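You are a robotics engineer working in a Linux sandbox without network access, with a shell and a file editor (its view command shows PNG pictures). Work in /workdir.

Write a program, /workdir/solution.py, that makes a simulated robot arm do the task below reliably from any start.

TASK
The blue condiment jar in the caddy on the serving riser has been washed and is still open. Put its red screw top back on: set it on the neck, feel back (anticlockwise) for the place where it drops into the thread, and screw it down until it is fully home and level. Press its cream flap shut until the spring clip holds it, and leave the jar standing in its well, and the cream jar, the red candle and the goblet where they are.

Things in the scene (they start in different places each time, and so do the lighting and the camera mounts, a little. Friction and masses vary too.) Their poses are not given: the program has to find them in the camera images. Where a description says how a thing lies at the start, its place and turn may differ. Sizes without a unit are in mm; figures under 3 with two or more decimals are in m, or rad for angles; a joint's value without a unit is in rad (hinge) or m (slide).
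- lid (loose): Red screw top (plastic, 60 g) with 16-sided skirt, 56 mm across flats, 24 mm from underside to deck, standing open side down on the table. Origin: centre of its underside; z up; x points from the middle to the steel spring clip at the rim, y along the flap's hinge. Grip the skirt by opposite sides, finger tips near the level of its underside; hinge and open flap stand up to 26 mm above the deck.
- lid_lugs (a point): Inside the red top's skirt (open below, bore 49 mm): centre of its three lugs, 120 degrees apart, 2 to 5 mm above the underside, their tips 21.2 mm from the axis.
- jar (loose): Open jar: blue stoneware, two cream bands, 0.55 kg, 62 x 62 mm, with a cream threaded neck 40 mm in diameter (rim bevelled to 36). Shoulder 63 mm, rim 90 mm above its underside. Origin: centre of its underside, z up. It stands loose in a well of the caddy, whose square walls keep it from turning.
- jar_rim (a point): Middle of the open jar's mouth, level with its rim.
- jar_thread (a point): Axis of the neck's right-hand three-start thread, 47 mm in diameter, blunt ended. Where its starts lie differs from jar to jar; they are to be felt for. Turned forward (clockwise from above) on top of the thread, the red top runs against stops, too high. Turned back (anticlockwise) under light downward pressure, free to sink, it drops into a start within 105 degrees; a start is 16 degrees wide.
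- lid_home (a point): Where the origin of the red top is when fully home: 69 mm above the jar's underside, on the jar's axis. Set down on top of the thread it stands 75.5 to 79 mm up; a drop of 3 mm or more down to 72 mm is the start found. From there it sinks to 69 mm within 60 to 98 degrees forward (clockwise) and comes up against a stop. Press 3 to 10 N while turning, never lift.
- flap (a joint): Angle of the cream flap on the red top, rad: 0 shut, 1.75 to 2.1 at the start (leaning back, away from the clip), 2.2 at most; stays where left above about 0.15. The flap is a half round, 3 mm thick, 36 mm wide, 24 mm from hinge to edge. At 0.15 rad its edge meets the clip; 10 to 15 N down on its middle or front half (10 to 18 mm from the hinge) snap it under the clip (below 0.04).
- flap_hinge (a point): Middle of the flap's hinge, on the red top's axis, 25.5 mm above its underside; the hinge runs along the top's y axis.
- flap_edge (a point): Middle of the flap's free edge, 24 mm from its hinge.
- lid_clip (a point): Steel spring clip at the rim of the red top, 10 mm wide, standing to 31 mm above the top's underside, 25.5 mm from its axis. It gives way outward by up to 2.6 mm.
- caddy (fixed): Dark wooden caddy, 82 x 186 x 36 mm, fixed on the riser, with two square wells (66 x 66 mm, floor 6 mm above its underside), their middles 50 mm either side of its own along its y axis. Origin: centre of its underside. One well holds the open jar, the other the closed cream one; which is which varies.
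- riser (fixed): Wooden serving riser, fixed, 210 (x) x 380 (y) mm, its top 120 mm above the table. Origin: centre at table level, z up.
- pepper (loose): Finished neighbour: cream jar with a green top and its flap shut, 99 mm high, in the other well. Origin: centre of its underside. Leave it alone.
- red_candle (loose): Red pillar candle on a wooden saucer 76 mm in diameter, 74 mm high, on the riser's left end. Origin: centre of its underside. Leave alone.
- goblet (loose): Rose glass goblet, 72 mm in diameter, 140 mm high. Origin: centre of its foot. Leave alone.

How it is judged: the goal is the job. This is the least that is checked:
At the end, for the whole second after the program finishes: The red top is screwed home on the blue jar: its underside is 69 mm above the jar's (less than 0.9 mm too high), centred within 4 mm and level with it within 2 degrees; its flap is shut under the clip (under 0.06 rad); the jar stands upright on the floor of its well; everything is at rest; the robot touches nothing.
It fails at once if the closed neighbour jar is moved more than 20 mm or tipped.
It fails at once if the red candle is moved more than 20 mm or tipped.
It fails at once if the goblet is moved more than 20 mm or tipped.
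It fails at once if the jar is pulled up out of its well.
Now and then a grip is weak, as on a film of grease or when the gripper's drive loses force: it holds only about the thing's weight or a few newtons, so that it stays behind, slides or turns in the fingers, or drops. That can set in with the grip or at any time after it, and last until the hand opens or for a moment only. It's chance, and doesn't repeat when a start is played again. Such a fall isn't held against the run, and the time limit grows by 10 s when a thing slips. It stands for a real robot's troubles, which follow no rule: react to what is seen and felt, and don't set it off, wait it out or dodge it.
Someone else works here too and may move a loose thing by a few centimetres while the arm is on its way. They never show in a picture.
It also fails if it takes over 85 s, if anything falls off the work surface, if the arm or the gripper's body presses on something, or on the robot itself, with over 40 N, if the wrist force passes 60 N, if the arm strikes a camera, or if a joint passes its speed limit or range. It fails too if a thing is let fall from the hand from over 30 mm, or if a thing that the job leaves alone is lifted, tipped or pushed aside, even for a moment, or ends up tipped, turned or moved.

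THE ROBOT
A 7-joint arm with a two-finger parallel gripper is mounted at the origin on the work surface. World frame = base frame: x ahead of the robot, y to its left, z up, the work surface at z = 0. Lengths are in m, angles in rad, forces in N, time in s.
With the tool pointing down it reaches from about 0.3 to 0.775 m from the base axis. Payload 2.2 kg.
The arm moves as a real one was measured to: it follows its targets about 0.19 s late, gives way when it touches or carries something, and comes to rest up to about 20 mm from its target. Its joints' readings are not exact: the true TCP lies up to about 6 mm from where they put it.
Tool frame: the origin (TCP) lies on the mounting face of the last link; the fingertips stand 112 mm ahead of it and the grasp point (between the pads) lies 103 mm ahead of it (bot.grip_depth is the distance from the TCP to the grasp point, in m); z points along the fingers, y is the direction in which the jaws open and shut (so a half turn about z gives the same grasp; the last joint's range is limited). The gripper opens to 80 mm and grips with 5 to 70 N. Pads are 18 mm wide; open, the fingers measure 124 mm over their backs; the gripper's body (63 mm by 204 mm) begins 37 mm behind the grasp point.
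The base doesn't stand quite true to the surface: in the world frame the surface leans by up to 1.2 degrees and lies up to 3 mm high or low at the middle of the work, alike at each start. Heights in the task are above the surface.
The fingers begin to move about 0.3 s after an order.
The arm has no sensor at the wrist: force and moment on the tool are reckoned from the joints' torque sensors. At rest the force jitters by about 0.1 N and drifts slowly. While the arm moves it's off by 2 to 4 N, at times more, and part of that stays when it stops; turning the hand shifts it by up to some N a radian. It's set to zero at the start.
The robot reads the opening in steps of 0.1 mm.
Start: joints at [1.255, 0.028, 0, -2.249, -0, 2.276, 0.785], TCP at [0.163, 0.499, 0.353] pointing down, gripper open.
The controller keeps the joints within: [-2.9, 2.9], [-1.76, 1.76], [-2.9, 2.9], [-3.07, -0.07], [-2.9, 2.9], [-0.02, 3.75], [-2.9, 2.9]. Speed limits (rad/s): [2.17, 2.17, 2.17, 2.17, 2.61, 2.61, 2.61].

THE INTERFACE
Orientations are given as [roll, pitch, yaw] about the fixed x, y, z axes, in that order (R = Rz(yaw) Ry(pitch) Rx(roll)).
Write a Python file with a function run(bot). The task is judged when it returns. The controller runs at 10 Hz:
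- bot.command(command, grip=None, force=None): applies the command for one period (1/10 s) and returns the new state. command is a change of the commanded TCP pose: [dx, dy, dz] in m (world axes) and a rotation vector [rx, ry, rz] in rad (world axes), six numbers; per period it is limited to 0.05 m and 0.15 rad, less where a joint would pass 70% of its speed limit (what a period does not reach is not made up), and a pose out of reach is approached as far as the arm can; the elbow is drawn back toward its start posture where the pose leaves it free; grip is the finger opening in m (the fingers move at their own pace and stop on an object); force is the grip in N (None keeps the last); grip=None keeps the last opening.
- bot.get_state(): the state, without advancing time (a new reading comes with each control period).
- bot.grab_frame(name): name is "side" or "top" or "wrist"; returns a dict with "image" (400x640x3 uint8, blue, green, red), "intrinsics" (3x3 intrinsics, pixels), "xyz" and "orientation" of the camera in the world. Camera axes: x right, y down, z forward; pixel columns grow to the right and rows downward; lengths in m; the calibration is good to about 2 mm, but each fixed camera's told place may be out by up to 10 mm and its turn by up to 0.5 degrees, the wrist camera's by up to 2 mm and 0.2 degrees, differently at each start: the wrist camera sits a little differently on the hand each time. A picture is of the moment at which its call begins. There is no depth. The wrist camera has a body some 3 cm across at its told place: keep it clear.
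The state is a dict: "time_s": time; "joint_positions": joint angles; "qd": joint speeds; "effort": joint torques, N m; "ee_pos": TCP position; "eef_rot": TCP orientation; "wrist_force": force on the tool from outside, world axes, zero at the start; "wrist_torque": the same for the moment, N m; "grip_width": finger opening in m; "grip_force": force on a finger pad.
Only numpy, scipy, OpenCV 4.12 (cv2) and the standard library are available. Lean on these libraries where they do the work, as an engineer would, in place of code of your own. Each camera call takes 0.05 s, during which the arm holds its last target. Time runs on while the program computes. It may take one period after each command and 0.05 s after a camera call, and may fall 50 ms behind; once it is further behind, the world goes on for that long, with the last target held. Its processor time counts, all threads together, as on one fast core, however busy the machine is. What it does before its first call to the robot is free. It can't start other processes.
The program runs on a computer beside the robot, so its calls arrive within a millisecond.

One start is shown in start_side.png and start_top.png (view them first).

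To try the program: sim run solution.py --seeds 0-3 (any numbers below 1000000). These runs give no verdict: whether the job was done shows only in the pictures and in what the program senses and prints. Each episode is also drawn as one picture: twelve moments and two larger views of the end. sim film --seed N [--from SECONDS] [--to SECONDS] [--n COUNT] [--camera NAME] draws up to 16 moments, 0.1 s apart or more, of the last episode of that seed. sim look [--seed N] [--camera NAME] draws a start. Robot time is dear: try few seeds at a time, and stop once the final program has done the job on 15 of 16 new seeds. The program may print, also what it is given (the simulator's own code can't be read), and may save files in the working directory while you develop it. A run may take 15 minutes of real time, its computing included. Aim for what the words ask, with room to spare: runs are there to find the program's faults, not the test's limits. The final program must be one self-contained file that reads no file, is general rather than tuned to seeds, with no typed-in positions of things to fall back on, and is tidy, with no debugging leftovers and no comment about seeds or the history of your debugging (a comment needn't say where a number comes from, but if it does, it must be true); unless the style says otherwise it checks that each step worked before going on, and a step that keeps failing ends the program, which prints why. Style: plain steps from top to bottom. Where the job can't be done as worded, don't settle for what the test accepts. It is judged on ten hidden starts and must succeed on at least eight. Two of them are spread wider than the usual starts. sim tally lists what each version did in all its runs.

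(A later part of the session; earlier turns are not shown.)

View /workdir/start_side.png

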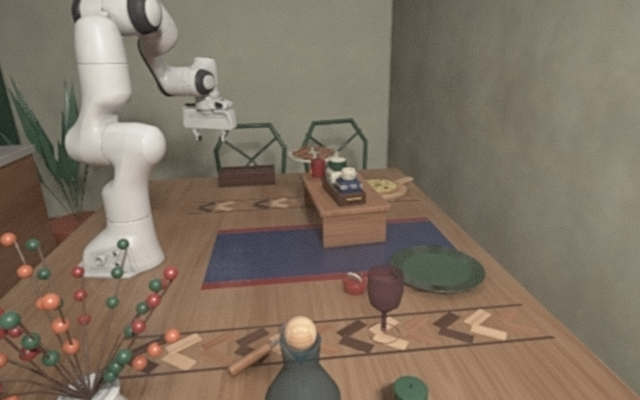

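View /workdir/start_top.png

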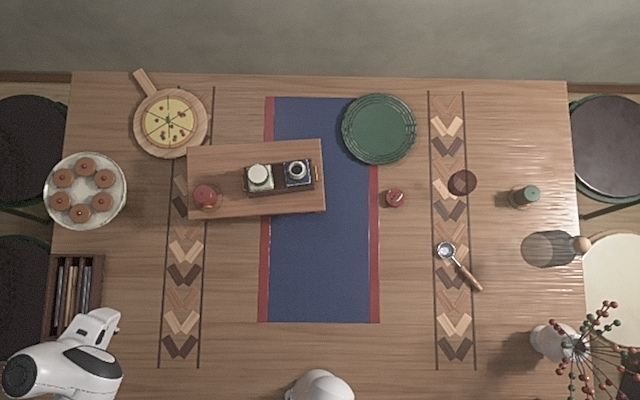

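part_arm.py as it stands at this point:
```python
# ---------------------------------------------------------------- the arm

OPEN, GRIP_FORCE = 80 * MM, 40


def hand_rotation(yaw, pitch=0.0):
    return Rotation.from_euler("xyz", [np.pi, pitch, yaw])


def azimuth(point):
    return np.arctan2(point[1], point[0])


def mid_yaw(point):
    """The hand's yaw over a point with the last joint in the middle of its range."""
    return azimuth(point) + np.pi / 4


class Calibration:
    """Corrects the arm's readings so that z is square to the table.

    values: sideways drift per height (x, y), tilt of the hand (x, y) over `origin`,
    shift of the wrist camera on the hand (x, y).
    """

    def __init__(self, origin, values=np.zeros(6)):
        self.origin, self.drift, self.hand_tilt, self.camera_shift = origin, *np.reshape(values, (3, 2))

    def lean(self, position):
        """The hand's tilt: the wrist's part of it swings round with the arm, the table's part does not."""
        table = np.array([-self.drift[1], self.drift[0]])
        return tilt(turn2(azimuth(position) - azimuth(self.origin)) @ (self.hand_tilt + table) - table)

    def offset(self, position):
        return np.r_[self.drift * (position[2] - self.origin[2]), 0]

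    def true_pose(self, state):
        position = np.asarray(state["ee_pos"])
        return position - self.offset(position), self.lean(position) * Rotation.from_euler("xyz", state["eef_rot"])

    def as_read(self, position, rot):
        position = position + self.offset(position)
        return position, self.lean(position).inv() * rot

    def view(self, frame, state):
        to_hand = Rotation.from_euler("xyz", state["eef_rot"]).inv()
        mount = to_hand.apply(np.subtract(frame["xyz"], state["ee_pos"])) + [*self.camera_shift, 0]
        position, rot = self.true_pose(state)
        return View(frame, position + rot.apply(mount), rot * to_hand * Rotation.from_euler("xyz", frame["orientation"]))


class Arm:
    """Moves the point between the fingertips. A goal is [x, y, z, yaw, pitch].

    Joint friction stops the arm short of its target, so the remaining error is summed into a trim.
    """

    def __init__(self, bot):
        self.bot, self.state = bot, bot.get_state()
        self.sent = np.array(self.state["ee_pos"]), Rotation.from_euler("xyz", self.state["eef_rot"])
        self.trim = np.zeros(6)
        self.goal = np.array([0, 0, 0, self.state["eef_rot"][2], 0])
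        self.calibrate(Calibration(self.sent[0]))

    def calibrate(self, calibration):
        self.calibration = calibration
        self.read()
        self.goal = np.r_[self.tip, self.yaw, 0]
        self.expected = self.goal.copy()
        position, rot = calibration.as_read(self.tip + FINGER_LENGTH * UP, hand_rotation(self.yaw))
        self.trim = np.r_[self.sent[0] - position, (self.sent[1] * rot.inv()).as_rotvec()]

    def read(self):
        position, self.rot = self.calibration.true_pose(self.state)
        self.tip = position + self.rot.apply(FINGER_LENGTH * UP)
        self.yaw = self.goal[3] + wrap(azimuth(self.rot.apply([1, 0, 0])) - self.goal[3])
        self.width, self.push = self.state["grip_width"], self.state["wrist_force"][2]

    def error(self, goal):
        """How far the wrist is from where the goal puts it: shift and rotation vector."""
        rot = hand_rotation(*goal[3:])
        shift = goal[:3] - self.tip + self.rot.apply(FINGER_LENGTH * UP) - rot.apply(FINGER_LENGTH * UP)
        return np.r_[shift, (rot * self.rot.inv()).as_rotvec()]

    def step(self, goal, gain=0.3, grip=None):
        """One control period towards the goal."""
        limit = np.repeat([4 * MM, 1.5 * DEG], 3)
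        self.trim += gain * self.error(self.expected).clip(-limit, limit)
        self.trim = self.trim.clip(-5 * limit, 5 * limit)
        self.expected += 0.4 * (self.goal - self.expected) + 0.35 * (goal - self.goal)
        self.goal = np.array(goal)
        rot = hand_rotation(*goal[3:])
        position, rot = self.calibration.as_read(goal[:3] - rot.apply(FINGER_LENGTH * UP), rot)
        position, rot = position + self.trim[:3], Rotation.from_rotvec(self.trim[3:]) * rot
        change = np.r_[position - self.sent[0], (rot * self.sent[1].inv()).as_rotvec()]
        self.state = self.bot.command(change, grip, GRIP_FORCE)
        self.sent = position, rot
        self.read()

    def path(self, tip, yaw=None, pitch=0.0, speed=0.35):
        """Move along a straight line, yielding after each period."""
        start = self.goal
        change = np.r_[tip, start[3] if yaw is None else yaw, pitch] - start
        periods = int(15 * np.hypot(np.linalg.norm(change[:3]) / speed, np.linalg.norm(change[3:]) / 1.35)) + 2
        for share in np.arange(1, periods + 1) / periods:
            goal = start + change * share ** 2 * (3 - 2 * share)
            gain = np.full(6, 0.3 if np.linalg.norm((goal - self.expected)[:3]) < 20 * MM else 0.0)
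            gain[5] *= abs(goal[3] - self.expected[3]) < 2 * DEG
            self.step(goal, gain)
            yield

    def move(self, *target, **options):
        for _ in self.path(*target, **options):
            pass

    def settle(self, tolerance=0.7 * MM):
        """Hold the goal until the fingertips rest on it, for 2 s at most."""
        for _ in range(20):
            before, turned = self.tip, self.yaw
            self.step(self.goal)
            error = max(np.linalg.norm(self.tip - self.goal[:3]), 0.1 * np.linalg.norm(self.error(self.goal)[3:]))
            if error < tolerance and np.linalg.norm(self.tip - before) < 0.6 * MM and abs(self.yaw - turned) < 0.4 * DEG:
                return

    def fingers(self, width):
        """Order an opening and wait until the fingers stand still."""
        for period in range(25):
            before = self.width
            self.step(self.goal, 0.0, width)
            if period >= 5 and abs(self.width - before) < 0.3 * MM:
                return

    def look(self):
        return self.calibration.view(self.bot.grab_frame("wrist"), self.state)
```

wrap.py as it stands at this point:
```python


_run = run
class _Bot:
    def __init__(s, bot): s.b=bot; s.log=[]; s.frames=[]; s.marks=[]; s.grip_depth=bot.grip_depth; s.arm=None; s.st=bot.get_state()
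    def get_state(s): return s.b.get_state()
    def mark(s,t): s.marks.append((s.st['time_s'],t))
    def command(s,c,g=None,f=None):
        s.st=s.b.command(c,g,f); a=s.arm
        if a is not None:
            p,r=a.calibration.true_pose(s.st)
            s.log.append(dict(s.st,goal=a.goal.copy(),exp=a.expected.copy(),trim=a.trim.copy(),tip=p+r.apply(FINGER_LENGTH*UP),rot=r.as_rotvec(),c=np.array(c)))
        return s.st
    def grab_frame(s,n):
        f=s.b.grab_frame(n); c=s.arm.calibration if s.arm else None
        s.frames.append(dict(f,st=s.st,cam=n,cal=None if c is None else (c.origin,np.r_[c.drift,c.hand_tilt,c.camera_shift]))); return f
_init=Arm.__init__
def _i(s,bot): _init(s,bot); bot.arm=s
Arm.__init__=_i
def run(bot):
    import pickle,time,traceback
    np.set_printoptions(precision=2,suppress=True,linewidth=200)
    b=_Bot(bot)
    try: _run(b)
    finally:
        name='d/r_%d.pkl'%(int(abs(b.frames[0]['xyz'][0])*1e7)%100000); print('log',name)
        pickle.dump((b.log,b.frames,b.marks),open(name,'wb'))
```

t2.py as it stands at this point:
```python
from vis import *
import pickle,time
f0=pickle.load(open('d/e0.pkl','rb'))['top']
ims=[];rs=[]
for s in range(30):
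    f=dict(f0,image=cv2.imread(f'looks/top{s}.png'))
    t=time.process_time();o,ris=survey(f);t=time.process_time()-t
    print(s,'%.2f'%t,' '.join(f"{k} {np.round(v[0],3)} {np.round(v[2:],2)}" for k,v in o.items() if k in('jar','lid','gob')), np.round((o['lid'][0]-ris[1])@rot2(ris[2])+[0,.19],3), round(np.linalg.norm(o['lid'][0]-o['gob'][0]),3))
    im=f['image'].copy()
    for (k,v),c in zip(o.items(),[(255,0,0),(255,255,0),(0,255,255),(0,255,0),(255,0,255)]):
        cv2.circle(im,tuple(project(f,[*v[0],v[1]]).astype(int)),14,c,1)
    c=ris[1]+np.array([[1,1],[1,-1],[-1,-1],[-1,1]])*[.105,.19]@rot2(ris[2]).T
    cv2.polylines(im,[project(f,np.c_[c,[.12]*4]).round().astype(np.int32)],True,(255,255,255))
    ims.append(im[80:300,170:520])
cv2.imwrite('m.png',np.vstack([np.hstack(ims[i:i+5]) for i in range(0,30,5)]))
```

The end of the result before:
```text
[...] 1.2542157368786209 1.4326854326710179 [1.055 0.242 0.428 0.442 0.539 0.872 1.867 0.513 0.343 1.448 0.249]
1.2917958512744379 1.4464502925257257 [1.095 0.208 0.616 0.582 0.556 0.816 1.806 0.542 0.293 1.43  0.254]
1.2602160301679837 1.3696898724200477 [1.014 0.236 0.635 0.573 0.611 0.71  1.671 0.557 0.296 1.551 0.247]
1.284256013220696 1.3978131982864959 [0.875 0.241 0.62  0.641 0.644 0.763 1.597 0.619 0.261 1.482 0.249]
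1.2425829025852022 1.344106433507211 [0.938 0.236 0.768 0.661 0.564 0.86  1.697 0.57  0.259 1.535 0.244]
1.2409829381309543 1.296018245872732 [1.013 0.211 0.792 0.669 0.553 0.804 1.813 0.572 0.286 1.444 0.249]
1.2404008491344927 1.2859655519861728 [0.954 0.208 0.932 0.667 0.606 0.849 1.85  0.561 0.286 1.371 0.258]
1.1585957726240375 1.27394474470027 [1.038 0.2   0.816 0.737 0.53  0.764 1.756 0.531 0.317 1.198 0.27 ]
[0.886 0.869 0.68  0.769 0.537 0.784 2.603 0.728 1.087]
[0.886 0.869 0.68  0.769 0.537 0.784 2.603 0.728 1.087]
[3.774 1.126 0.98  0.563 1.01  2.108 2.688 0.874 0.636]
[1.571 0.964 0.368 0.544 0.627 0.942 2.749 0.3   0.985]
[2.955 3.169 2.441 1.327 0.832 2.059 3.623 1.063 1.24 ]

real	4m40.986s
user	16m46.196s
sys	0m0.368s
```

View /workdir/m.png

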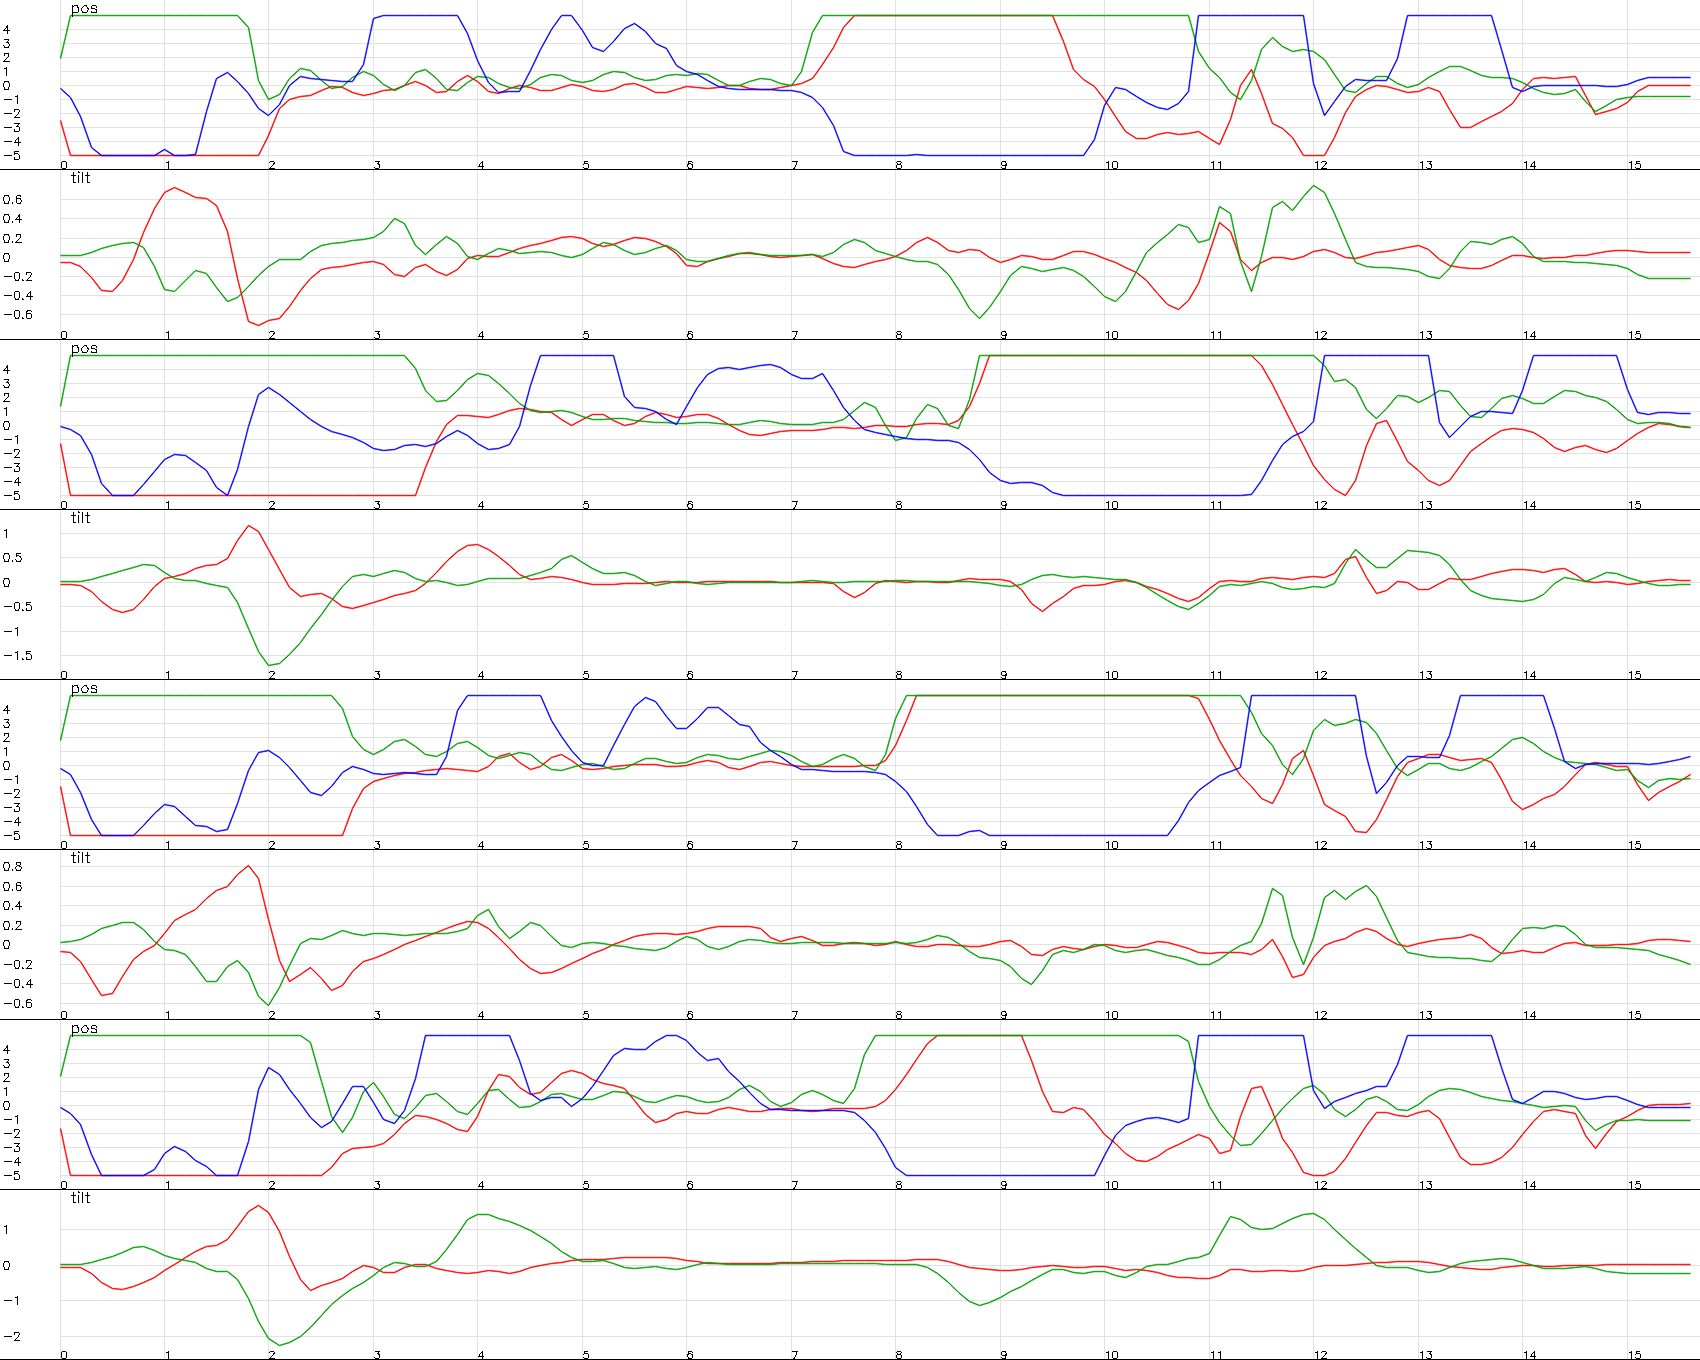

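```bash
cd /workdir; python3 - <<'E'
s=open('part_arm.py').read()
s=s[:s.index('class Arm:')].replace("OPEN, GRIP_FORCE = 80 * MM, 40\n","OPEN, GRIP_FORCE = 76 * MM, 50\nYAW_RANGE = 2.4    # either side of mid_yaw; keeps the last joint clear of its limits\n")+'''class Arm:
    """Moves the point between the fingertips. A goal is [x, y, z, yaw, pitch].

    Joint friction leaves the arm millimetres off its target, so a PID loop trims the target.
    """
    P = np.array([1.0, 1.0, 1.2, 0.7, 0.7, 0.7])
    I = np.array([0.22, 0.22, 0.27, 0.5, 0.5, 0.4])
    D = 0.8
    ERROR_CAP = np.repeat([1.8 * MM, 0.45 * DEG], 3)
    TRIM_CAP = np.repeat([16 * MM, 3.5 * DEG], 3)
    ALL, PRESSING = np.ones(6), np.array([1, 1, 0, 1, 1, 0])

    def __init__(self, bot):
        self.bot, self.state = bot, bot.get_state()
        self.sent = np.array(self.state["ee_pos"]), Rotation.from_euler("xyz", self.state["eef_rot"])
        self.trim, self.error = np.zeros(6), np.zeros(6)
        self.goal = np.array([0, 0, 0, self.state["eef_rot"][2], 0])
        self.calibrate(Calibration(self.sent[0]))

    def calibrate(self, calibration):
        self.calibration = calibration
        self.read()
        self.stay(pitch=0.0)

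    def stay(self, pitch=None):
        """Take the present place as the goal."""
        self.goal = np.r_[self.tip, self.yaw, self.goal[4] if pitch is None else pitch]
        self.past = np.tile(self.goal, (4, 1))

    def read(self):
        position, self.rot = self.calibration.true_pose(self.state)
        self.tip = position + self.rot.apply(FINGER_LENGTH * UP)
        self.yaw = self.goal[3] + wrap(azimuth(self.rot.apply([1, 0, 0])) - self.goal[3])
        self.width, self.push = self.state["grip_width"], self.state["wrist_force"][2]

    def expected(self):
        """Where a free arm would be now, as it follows its goals late."""
        expected = [0.32, 0.53, 0.15, 0] @ self.past
        expected[3] = self.past[:2, 3].mean()
        return expected

    def step(self, goal, axes=ALL, grip=None):
        """One control period towards the goal, with feedback on the given axes."""
        expected = self.expected()
        error = np.r_[expected[:3] - self.tip, (hand_rotation(*expected[3:]) * self.rot.inv()).as_rotvec()]
        error = error.clip(-self.ERROR_CAP, self.ERROR_CAP) * axes
        slow = np.linalg.norm(goal[:3] - expected[:3]) < 50 * MM
        self.trim = (self.trim + self.I * error if slow else 0.9 * self.trim).clip(-self.TRIM_CAP, self.TRIM_CAP)
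        trim = self.trim + self.P * error + self.D * (error - self.error)
        self.error, self.goal, self.past = error, np.array(goal), np.vstack([self.past[1:], goal])
        rot = Rotation.from_rotvec(trim[3:]) * hand_rotation(*goal[3:])
        position, rot = self.calibration.as_read(goal[:3] + trim[:3] - rot.apply(FINGER_LENGTH * UP), rot)
        change = np.r_[position - self.sent[0], (rot * self.sent[1].inv()).as_rotvec()]
        self.state = self.bot.command(change, grip, GRIP_FORCE)
        self.sent = position, rot
        self.read()

    def path(self, tip, yaw=None, pitch=0.0, speed=0.35, grip=None):
        """Move along a straight line, yielding after each period."""
        start = self.goal
        change = np.r_[tip, start[3] if yaw is None else yaw, pitch] - start
        turning = np.hypot(change[3] / 1.3, change[4] / 0.5)
        periods = int(15 * np.hypot(np.linalg.norm(change[:3]) / speed, turning)) + 2
        for share in np.arange(1, periods + 1) / periods:
            self.step(start + change * share ** 2 * (3 - 2 * share), grip=grip)
            yield

    def move(self, *target, **options):
        for _ in self.path(*target, **options):
            pass

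    def move_guarded(self, *target, **options):
        """Move, but stop and return False if something is in the way."""
        free = self.push
        for _ in self.path(*target, **options):
            if self.push - free > 7:
                self.stay()
                return False
        return True

    def settle(self, tolerance):
        """Hold the goal until the fingertips rest on it, for 2 s at most; whether they do."""
        for _ in range(20):
            before, turned = self.tip, self.yaw
            self.step(self.goal)
            askew = (hand_rotation(*self.goal[3:]) * self.rot.inv()).magnitude()
            still = np.linalg.norm(self.tip - before) < 0.7 * tolerance and abs(self.yaw - turned) < 0.5 * DEG
            if still and max(np.linalg.norm(self.tip - self.goal[:3]), 0.08 * askew) < tolerance:
                return True
        return False

    def fingers(self, width):
        """Order an opening and wait until the fingers stand still."""
        for period in range(25):
            before = self.width
            self.step(self.goal, 0 * self.ALL, width)
            if period >= 5 and abs(self.width - before) < 0.3 * MM:
                return

    def look(self):
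        return self.calibration.view(self.bot.grab_frame("wrist"), self.state)


'''
open('part_arm.py','w').write(s)
E
cat > part_steps.py <<'E'
# ---------------------------------------------------------------- step 1: survey the table from above

class Scene:
    """What the overhead camera shows: the jar, the top and what the hand must keep clear of."""

    def __init__(self, bot, earlier=None):
        view = View(bot.grab_frame("top"))
        if earlier is None:
            self.jar, self.neighbour = find_jars(view)
            self.riser = find_riser(view, self.jar, self.neighbour)
        else:
            self.jar, self.neighbour, self.riser = earlier.jar, earlier.neighbour, earlier.riser
        candle = find_candle(view, self.riser)
        self.lid = find_lid(view, candle)
        raised = view.at_height(view.project(self.lid + DECK * UP), RISER_TOP + DECK) - DECK * UP
        if np.all(np.abs((raised[:2] - self.riser[0]) @ turn2(self.riser[1])) < RISER_HALF - 5 * MM):
            self.lid = raised
        goblet = find_goblet(view, [candle, self.lid + DECK * UP, self.jar, self.neighbour])
        low, tall = find_tableware(view)
        ring = circle(1, 0, np.linspace(0, 2 * np.pi, 240))[:, :2]
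        square = ring / np.abs(ring).max(axis=1, keepdims=True)
        caddy_yaw = azimuth(self.jar - self.neighbour)
        self.obstacles = [  # outline, height, extra room to leave
            (self.riser[0] + (square * RISER_HALF) @ turn2(self.riser[1]).T, RISER_TOP, 0),
            ((self.jar + self.neighbour)[:2] / 2 + square * [93 * MM, 41 * MM] @ turn2(caddy_yaw).T, RISER_TOP + 70 * MM, 0),
            (self.jar[:2] + 24 * MM * ring, RIM_LEVEL, 0),
            (self.neighbour[:2] + 30 * MM * ring, RIM_LEVEL + 15 * MM, 8 * MM),
            (candle[:2] + 38 * MM * ring, RISER_TOP + 74 * MM, 8 * MM),
            (goblet[:2] + 36 * MM * ring, 140 * MM, 8 * MM),
            (tall, 150 * MM, 4 * MM),
            (low, 24 * MM, 0)]


# ---------------------------------------------------------------- step 2: measure the jar and calibrate on it

LOOK_HEIGHT = 52 * MM    # of the fingertips over the rim


def measure_jar(arm, guess):
    """Look at the neck from three sides and two heights; calibrate the arm and return the rim's centre."""
    high = np.interp(np.hypot(*guess[:2]), [0.70, 0.78], [120 * MM, 85 * MM])
    rim, shots = guess, []
    for turn, height in [(1.7, high), (1.7, LOOK_HEIGHT), (0, LOOK_HEIGHT), (-1.7, LOOK_HEIGHT), (-1.7, high)]:
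        arm.move(rim + height * UP, mid_yaw(guess) + turn)
        arm.settle(8 * MM)
        frame = arm.bot.grab_frame("wrist")
        view = arm.calibration.view(frame, arm.state)
        seen, agreement = locate_rim(view, rim, 45)
        note("rim", seen / MM, agreement)
        if agreement < 0.5:
            raise Failure("the wrist camera does not find the jar's neck")
        rim = rim if shots else seen
        shots.append((frame, arm.state, neck_edges(view, seen, 2)))
    origin = rim + FINGER_LENGTH * UP

    def errors(values):
        calibration = Calibration(origin, values[3:])
        return np.concatenate([neck_errors(calibration.view(frame, state), values[:3], edges)
                               for frame, state, edges in shots])

    fit = optimize.least_squares(errors, np.r_[rim, np.zeros(6)], loss="soft_l1", f_scale=0.5,
                                 x_scale=[MM] * 3 + [0.01] * 4 + [MM] * 2)
    note("calib", fit.x[:3] / MM, fit.x[3:7] / DEG, fit.x[7:] / MM, np.mean(np.abs(fit.fun) < 1.5))
    if np.mean(np.abs(fit.fun) < 1.5) < 0.6:
        raise Failure("the pictures of the jar's neck do not agree with each other")
    arm.calibrate(Calibration(origin, fit.x[3:]))
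    return fit.x[:3]


# ---------------------------------------------------------------- step 3: pick up the top

LEVEL = np.array([0.02, 0.02, 0.01, 0.5, 0.3, 0.001, 0.001])    # how far a fit may stray from its guess
HELD = np.array([0.02, 0.02, 0.02, 0.5, 0.01, 0.001, 0.001])
LOOSE = np.array([0.02, 0.02, 0.02, 0.5, 0.01, 0.1, 0.1])
GOOD_FIT = 0.55
GRIP_HEIGHT, ABOVE_FLAP = 8 * MM, 64 * MM    # of the fingertips over the top's underside
CLEAR_HEIGHT = RIM_LEVEL + 32 * MM           # fingertips pass over everything
FLAT = np.pi / 8
# Fingertips, fingers, body and camera: middle along the hand's x, half sizes, height over the top's underside.
HAND_BOXES = np.array([(0, 10, 52, 5), (0, 12, 60, 25), (0, 32, 102, 48), (45, 45, 25, 75)]) * MM


class Dropped(Exception):
    """The top has left the hand."""


def see_lid(arm, place, reach, yaws=np.arange(0, 360, 10) * DEG, flaps=(1.8, 2.05)):
    """The pose of the top standing level within `reach` of a place, or None."""
    view = arm.look()
    matches = search_lid(view, [np.r_[place, yaw, flap, 0, 0] for yaw in yaws for flap in flaps], reach)
    best = matches[0]
    rivals = [match for match in matches if abs(wrap(match[0][3] - best[0][3])) > 1 and match[1] > 0.85 * best[1]]
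    pose, agreement = max((fit_lid(view, match[0], LEVEL) for match in [best] + rivals[:1]), key=lambda fit: fit[1])
    note("see", pose[:3] / MM, pose[3:5] / DEG, best[1], agreement, len(rivals))
    return pose if agreement > GOOD_FIT and best[1] > 0.25 else None


def choose_yaw(obstacles, place, lid_yaw, liked):
    """The hand's yaw with most room at the place, if possible on two flats and near the liked yaw."""
    yaws = mid_yaw(place) + np.arange(-YAW_RANGE, YAW_RANGE, DEG)
    room = np.full(len(yaws), 30 * MM)
    for outline, height, extra in obstacles:
        near = outline[np.linalg.norm(outline - place[:2], axis=1) < 0.16] - place[:2]
        x, y = np.moveaxis(near @ np.moveaxis(turn2(yaws), 2, 0), 2, 0)
        for middle, half_x, half_y, bottom in HAND_BOXES:
            if len(near) and height > place[2] + bottom:
                dx, dy = np.abs(x - middle) - half_x, np.abs(y) - half_y
                gap = np.hypot(dx.clip(0), dy.clip(0)) + np.maximum(dx, dy).clip(max=0)
                room = np.minimum(room, gap.min(axis=1) - extra)
    off_flats = 0 if lid_yaw is None else np.abs(wrap((yaws - lid_yaw) * 16)) / np.pi
    best = np.argmax(room - 7 * MM * off_flats - 2 * MM * np.abs(yaws - liked))
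    note("yaw", yaws[best] / DEG, "room", room[best] / MM)
    return yaws[best], room[best]


class Hold:
    """Where the top sits in the hand."""

    def __init__(self, arm, pose):
        self.offset, self.rot, self.flap = arm.rot.inv().apply(pose[:3] - arm.tip), arm.rot.inv() * lid_rotation(pose), pose[4]
        axis = self.rot.apply(UP)
        self.pitch = np.arctan2(-axis[0], -axis[2])    # of the hand, to bring the top level

    def pose(self, arm, slide=0.0, swing=0.0):
        """The top's pose, were it to slide along the fingers and swing between the pads by so much."""
        pads, swung = -9 * MM * UP, Rotation.from_rotvec([0, swing, 0])
        rot = arm.rot * swung * self.rot
        level = Rotation.align_vectors([rot.apply(UP)], [UP])[0]
        place = arm.tip + arm.rot.apply(pads + swung.apply(self.offset + slide * UP - pads))
        return np.r_[place, (level.inv() * rot).as_rotvec()[2], self.flap, level.as_rotvec()[:2]]

    def differs(self, other):
        return np.linalg.norm(self.offset - other.offset) > 2.5 * MM or (self.rot.inv() * other.rot).magnitude() > 6 * DEG

    def seen_again(self, arm):
        """The hold as the wrist camera shows it now, or None if the top cannot be made out in the hand."""
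        if arm.width < 50 * MM:
            return None
        view, expected = arm.look(), self.pose(arm)
        pose, agreement = fit_lid(view, expected, LOOSE)
        if agreement < 0.7:
            guesses = [self.pose(arm, slide * MM, swing * DEG) for slide in (-5, 0, 6, 12) for swing in range(-30, 31, 10)]
            guesses += [expected + [0, 0, 0, turn * DEG, 0, 0, 0] for turn in range(-135, 136, 15)]
            fits = [fit_lid(view, match[0], LOOSE) for match in search_lid(view, guesses, 6 * MM)[:3]]
            pose, agreement = max([(pose, agreement)] + fits, key=lambda fit: fit[1])
        note("loose", (pose - expected)[:3] / MM, (pose - expected)[3:] / DEG, agreement)
        if np.linalg.norm(pose[5:] - expected[5:]) < 3 * DEG:
            pose, agreement = fit_lid(view, np.r_[pose[:5], expected[5:]], HELD)
        hold = Hold(arm, pose)
        note("held", hold.offset / MM, wrap(pose[3] - arm.yaw) / DEG, hold.pitch / DEG, agreement, arm.width / MM)
        return hold if agreement > 0.45 else None


def grasp(arm, pose, yaw):
    """From above the flap, go down round the skirt and close; the hold, or None with the hand open."""
    for _ in range(3):
        if not arm.move_guarded(pose[:3] + GRIP_HEIGHT * UP, yaw, speed=0.09):
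            return None
        arm.settle(1.2 * MM)
        pose, agreement = fit_lid(arm.look(), pose, HELD)
        miss = np.linalg.norm(pose[:3] + GRIP_HEIGHT * UP - arm.tip)
        note("grasp", pose[:3] / MM, pose[3] / DEG, agreement, miss / MM)
        if agreement < 0.4 or miss > 9 * MM:
            return None
        if miss < 2 * MM:
            break
    arm.fingers(0)
    if 52 * MM < arm.width < 59 * MM:
        hold = Hold(arm, pose).seen_again(arm)
        if hold:
            return hold
    arm.fingers(OPEN)
    return None


def pick_up(arm, scene, shift):
    """Find the top, grip it and lift it a little; `shift` corrects the overhead camera's places."""
    place = scene.lid + shift
    obstacles = [(outline + shift[:2], height + shift[2], extra) for outline, height, extra in scene.obstacles]
    liked = mid_yaw(scene.jar) - 0.8
    yaw = choose_yaw(obstacles, place, None, liked)[0]
    for attempt in range(5):
        arm.move(np.r_[place[:2], max(CLEAR_HEIGHT, place[2] + 0.15)], yaw, grip=OPEN)
        arm.settle(8 * MM)
        pose = see_lid(arm, place, 80 * MM)
        if pose is None:
            return None
        if attempt == 0 and np.linalg.norm((pose[:3] - place)[:2]) < 14 * MM:
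            obstacles = [(outline + (pose[:3] - place)[:2], height, extra) for outline, height, extra in obstacles]
        place = np.r_[pose[:2], place[2]]
        yaw, room = choose_yaw(obstacles, place, pose[3], liked)
        if room < -5 * MM:
            raise Failure("there is no room for the hand round the red top")
        arm.move(np.r_[place[:2], arm.goal[2] - 30 * MM * (place[2] < RISER_TOP / 2)], yaw)
        reached = arm.move_guarded(place + (ABOVE_FLAP + 5 * MM) * UP, speed=0.3 if room > 20 * MM else 0.12)
        for _ in range(3):
            arm.settle(3 * MM)
            pose = see_lid(arm, place, 45 * MM) if reached else None
            if pose is None or np.linalg.norm((pose[:3] - place)[:2]) > max(room / 2, 6 * MM):
                break
            place = pose[:3]
            hold = grasp(arm, pose, yaw)
            if hold:
                arm.move(arm.goal[:3] + 22 * MM * UP, speed=0.08)
                arm.settle(5 * MM)
                lifted = hold.seen_again(arm)
                if lifted and not lifted.differs(hold):
                    return lifted
                print("The top slipped as it was lifted; gripping it again.")
                if arm.width > 50 * MM:
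                    arm.move_guarded(place + GRIP_HEIGHT * UP, speed=0.06)
                arm.fingers(OPEN)
            arm.move(np.r_[arm.goal[:2], place[2] + ABOVE_FLAP], speed=0.15)
        arm.move(np.r_[arm.goal[:2], CLEAR_HEIGHT])
    raise Failure("the red top could not be gripped")


# ---------------------------------------------------------------- step 4: set it on the neck

def height_on_jar(pose, rim):
    return pose[2] - rim[2] + RIM


def carry(arm, *target, **options):
    for _ in arm.path(*target, **options):
        if arm.width < 50 * MM:
            raise Dropped


def set_on_neck(arm, hold, rim):
    """Carry the top over and lower it until it rests on the thread; the hold and the rim's centre."""
    carry(arm, np.r_[arm.goal[:2], max(rim[2] + LOOK_HEIGHT, arm.goal[2])])
    for _ in range(3):
        carry(arm, rim + LOOK_HEIGHT * UP, mid_yaw(rim))
        arm.settle(2 * MM)
        hold = hold.seen_again(arm)
        if hold is None:
            raise Dropped
        view = arm.look()
        seen, agreement = locate_rim(view, rim, 12, lid_pixels(view, hold.pose(arm)))
        note("rim2", (seen - rim) / MM, agreement)
        rim = seen if agreement > 0.6 else rim
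        pitch = hold.pitch if abs(hold.pitch) > 2.5 * DEG else 0.0
        carry(arm, rim + 6 * MM * UP - hand_rotation(arm.goal[3], pitch).apply(hold.offset), pitch=pitch, speed=0.08)
        arm.settle(0.8 * MM)
        if arm.width < 50 * MM:
            raise Dropped
        note("lower")
        free = [arm.push]
        while arm.push - np.median(free[:6]) < 3.5 and arm.goal[2] - hold.offset[2] > rim[2] - 35 * MM:
            arm.step(arm.goal - [0, 0, 1.8 * MM, 0, 0])
            free.append(arm.push)
        press = Press(arm, hold, rim, np.median(free[:6]))
        press.rest(4)
        note("touch", press.height() / MM, press.free)
        if press.height() < 83 * MM:
            return press
        print("The top caught on the rim; setting it down again.")
        arm.stay()
    raise Failure("the red top does not go over the neck")


# ---------------------------------------------------------------- step 5: find the thread and screw it home

IN_START, HOME = 74.2 * MM, 69 * MM


class Press:
    """Keeps the top on the jar's axis under 3 to 10 N, free to rise and sink, while the hand turns."""

    def __init__(self, arm, hold, rim, free):
        self.arm, self.hold, self.rim, self.free = arm, hold, rim, free
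        self.lead = 11 * MM    # of the goal below the fingertips; the arm's springiness makes the force of it
        arm.trim[5] = 0
        arm.stay()

    def height(self):
        return height_on_jar(self.hold.pose(self.arm), self.rim)

    def step(self, yaw):
        arm = self.arm
        force = arm.push - self.free
        self.lead = np.clip(self.lead + 0.4 * MM * (np.clip(force, 4.5, 8) - force), 4 * MM, 20 * MM)
        tip = self.rim - hand_rotation(arm.yaw, arm.goal[4]).apply(self.hold.offset)
        arm.step(np.r_[tip[:2], arm.tip[2] - self.lead, yaw, arm.goal[4]], arm.PRESSING)

    def rest(self, periods):
        yaw = self.arm.yaw
        for _ in range(periods):
            self.step(yaw)

    def turn(self, rate, angle, until_below=0.0):
        """Turn by up to `angle`; says what ended it: "sunk", "stop" or "free"."""
        arm, way = self.arm, np.sign(rate)
        end = np.clip(arm.yaw + way * angle, mid_yaw(self.rim) - YAW_RANGE, mid_yaw(self.rim) + YAW_RANGE)
        while way * (end - arm.yaw) > 0:
            self.step(arm.goal[3] + rate / 10)
            if self.height() < until_below:
                return "sunk"
            if way * (arm.expected()[3] - arm.yaw) > 3.2 * DEG:
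                return "stop"
        return "free"

    def slipped(self):
        """Stop turning and check that the top still sits in the hand as it did."""
        self.rest(3)
        before, now = self.hold, self.hold.seen_again(self.arm)
        self.hold = now or before
        return now is None or now.differs(before)


def let_go(arm, place):
    """Open the hand on the jar and rise above the flap."""
    arm.stay()
    arm.fingers(OPEN)
    if arm.width < OPEN - 6 * MM:
        raise Failure("the fingers do not open")
    arm.move(place + ABOVE_FLAP * UP, speed=0.15)


def see_lid_on_jar(arm, rim, height, **options):
    arm.settle(3 * MM)
    pose = see_lid(arm, rim + (height - RIM) * UP, 12 * MM, **options)
    if pose is None:
        raise Dropped
    return pose


def grip_afresh(press):
    """Leave the top on the neck and take it again, square, with the wrist in the middle of its range."""
    arm, rim = press.arm, press.rim
    place = rim + (75 * MM - RIM) * UP
    for _ in range(3):
        let_go(arm, place)
        arm.move(arm.goal[:3], mid_yaw(rim))
        pose = see_lid_on_jar(arm, rim, 75 * MM, flaps=(1.3, 1.8, 2.1))
        hold = grasp(arm, pose, mid_yaw(rim) + wrap((pose[3] - mid_yaw(rim)) * 16) / 16)
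        if hold:
            press = Press(arm, hold, rim, press.free)
            press.rest(4)
            return press
    raise Failure("the red top could not be gripped on the jar")


def screw_home(press):
    """Feel back for a thread start, then turn forward to the stop; the top's pose at home."""
    arm, in_start, start = press.arm, IN_START, None
    regrip = press.slipped() or arm.goal[4] != 0
    for _ in range(5):
        if regrip:
            print("Gripping the top afresh.")
            press = grip_afresh(press)
        if start is None:
            note("back", press.height() / MM)
            ended = "sunk" if press.height() < in_start else press.turn(32 * DEG, 130 * DEG, in_start)
            regrip = press.slipped() or ended == "free"
            note("dropped", ended, press.height() / MM, arm.yaw / DEG)
            if regrip:
                continue
            start = press.height()
        ended = press.turn(-35 * DEG, 0 if press.height() < HOME + 1.5 * MM else 45 * DEG)
        if ended == "free":
            ended = press.turn(-22 * DEG, 80 * DEG)
        regrip = press.slipped() or ended == "free"
        note("forward", ended, press.height() / MM, arm.yaw / DEG)
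        if regrip:
            continue
        if press.height() < max(min(start - 1.8 * MM, HOME + 2.5 * MM), HOME + 0.7 * MM):
            return press.hold.pose(arm)
        print("The top came up against a stop too high; feeling back again.")
        in_start, start = min(in_start, press.height() - 1.5 * MM), None
    raise Failure("the red top does not screw home")


# ---------------------------------------------------------------- step 6: shut the flap

SHUT = 0.1    # between the flap's angles under the clip and resting on it


def shut_flap(arm, pose, rim):
    """Sweep the flap over with the closed fingertips, press it under the clip and check it."""
    let_go(arm, pose[:3])
    ahead = mid_yaw(rim) + wrap(pose[3] - mid_yaw(rim))
    yaws = [yaw for yaw in ahead + np.pi * np.array([0, -1, 1]) if abs(yaw - mid_yaw(rim)) < YAW_RANGE]
    yaw = min(yaws, key=lambda yaw: abs(yaw - arm.yaw))
    pitch = 8 * DEG * np.cos(yaw - ahead)    # only the fingertips' leading edge touches the flap
    arm.move(arm.goal[:3], yaw)
    for attempt in range(4):
        pose = see_lid_on_jar(arm, rim, HOME, yaws=pose[3] + np.array([-8, 0, 8]) * DEG,
                              flaps=(0.08, 0.5, 0.9, 1.3, 1.7, 1.95, 2.2))
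        note("flap", pose[4] / DEG, "h", height_on_jar(pose, rim) / MM)
        if attempt and pose[4] < SHUT:
            return pose
        if attempt == 3:
            break

        def over(x, z):
            return pose[:3] + lid_rotation(pose).apply([x * MM, 0, z * MM])

        behind = -32 if pose[4] > 0.5 else 7
        arm.move(over(behind, 62), pitch=pitch, speed=0.08, grip=0)
        arm.fingers(0)
        arm.move(over(behind, 38), pitch=pitch, speed=0.1)
        arm.settle(3 * MM)
        arm.move(over(7, 38), pitch=pitch, speed=0.06)
        arm.settle(1.2 * MM)
        free = arm.push
        note("press")
        while arm.push - free < 19 and arm.tip[2] - arm.goal[2] < 60 * MM:
            arm.step(arm.goal - [0, 0, (1.5 if arm.push - free < 3 else 3.5) * MM, 0, 0], arm.PRESSING)
        for _ in range(2):
            arm.step(arm.goal, arm.PRESSING)
        note("pressed", (arm.tip - over(7, 0)) / MM)
        for z in np.linspace(arm.goal[2], arm.tip[2], 5)[1:]:
            arm.step(np.r_[arm.goal[:2], z, arm.goal[3:]], arm.PRESSING)
        arm.stay()
        arm.move(over(0, 58), speed=0.1, grip=OPEN)
        arm.fingers(OPEN)
    raise Failure("the flap does not stay under its clip")


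# ---------------------------------------------------------------- the job

def do_job(bot):
    arm = Arm(bot)
    aside = arm.goal.copy()
    scene = Scene(bot)
    rim = measure_jar(arm, scene.jar)
    for _ in range(3):
        try:
            hold = pick_up(arm, scene, rim - scene.jar)
            if hold is None:
                raise Dropped
            pose = screw_home(set_on_neck(arm, hold, rim))
            pose = shut_flap(arm, pose, rim)
            break
        except Dropped:
            print("Lost the top; moving aside to look for it.")
            arm.stay()
            arm.move(np.r_[arm.goal[:2], max(arm.goal[2], CLEAR_HEIGHT + 30 * MM)], grip=OPEN)
            arm.move(np.r_[aside[:2], arm.goal[2]], aside[3], speed=0.45)
            scene = Scene(bot, scene)
    else:
        raise Failure("the red top was lost three times")
    if height_on_jar(pose, rim) > HOME + 3.5 * MM:
        raise Failure("the red top stands too high on the jar")


def run(bot):
    try:
        do_job(bot)
        print("Done: the top is screwed home and its flap is shut.")
    except Failure as failure:
        print("Stopped:", failure)
E
python3 - <<'E'
s=open('wrap.py').read()
s=s.replace("exp=a.expected.copy()","exp=a.expected()").replace("_run = run","""_run = run
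_B=[]
def note(*a):
    b=_B[-1]; b.mark(a[0]); print('%5.1f'%b.st['time_s'],*[round(float(x),2) if isinstance(x,(float,np.floating)) else x for x in a])""").replace("b=_Bot(bot)","b=_Bot(bot); _B.append(b)")
s=s.replace("        name=","        print('weak',[(round(l['time_s'],1),round(l['grip_force'])) for l in b.log if 52e-3<l['grip_width']<58e-3 and 0<l['grip_force']<42][:40])\n        name=")
open('wrap.py','w').write(s)
E
cat > mk.sh <<'E'
cat part_vision.py part_arm.py part_steps.py > body.py; cat body.py wrap.py > dev.py; grep -v '^ *note(' body.py > solution.py
E
sh mk.sh
cat > t3.py <<'E'
from body import *
import body,pickle
body.note=lambda *a:None
f0=pickle.load(open('d/e0.pkl','rb'))['top']
class B:
    def grab_frame(s,n): return s.f
ims=[]
for s in range(30):
    b=B(); b.f=dict(f0,image=cv2.imread(f'looks/top{s}.png')); sc=Scene(b); v=View(b.f)
    yaw,room=choose_yaw(sc.obstacles,sc.lid,None,mid_yaw(sc.jar)-.8); print(s,round(yaw/DEG),round(room/MM),end=' | ')
    im=b.f['image'].copy()
    for (o,h,e),c in zip(sc.obstacles,[(255,255,255)]*5+[(255,0,255),(0,255,255),(255,255,0)]):
        for u in v.project(np.c_[o,np.full(len(o),h if h<.145 or h>.155 else .015)]).round().astype(int): cv2.circle(im,tuple(u),0,c)
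    for m,hx,hy,z in HAND_BOXES:
        c=sc.lid[:2]+([m,0]+np.array([[1,1],[1,-1],[-1,-1],[-1,1]])*[hx,hy])@turn2(yaw).T
        cv2.polylines(im,[v.project(np.c_[c,[.05]*4]).round().astype(np.int32)],True,(0,255,0))
    ims.append(im[80:300,200:550])
cv2.imwrite('m.png',np.vstack([np.hstack(ims[i:i+5]) for i in range(0,30,5)]))
E
python3 t3.py
```

View /workdir/m.png

```text
0 -115 25 | 1 14 30 | 2 -101 30 | 3 117 30 | 4 -104 26 | 5 27 30 | 6 22 30 | 7 -7 30 | 8 16 30 | 9 82 30 | 10 1 30 | 11 34 28 | 12 7 30 | 13 7 30 | 14 73 30 | 15 20 30 | 16 -97 30 | 17 -1 30 | 18 -79 30 | 19 19 30 | 20 96 30 | 21 17 30 | 22 48 30 | 23 -84 30 | 24 3 30 | 25 -116 9 | 26 3 30 | 27 -96 22 | 28 41 27 | 29 -63 30 |
```

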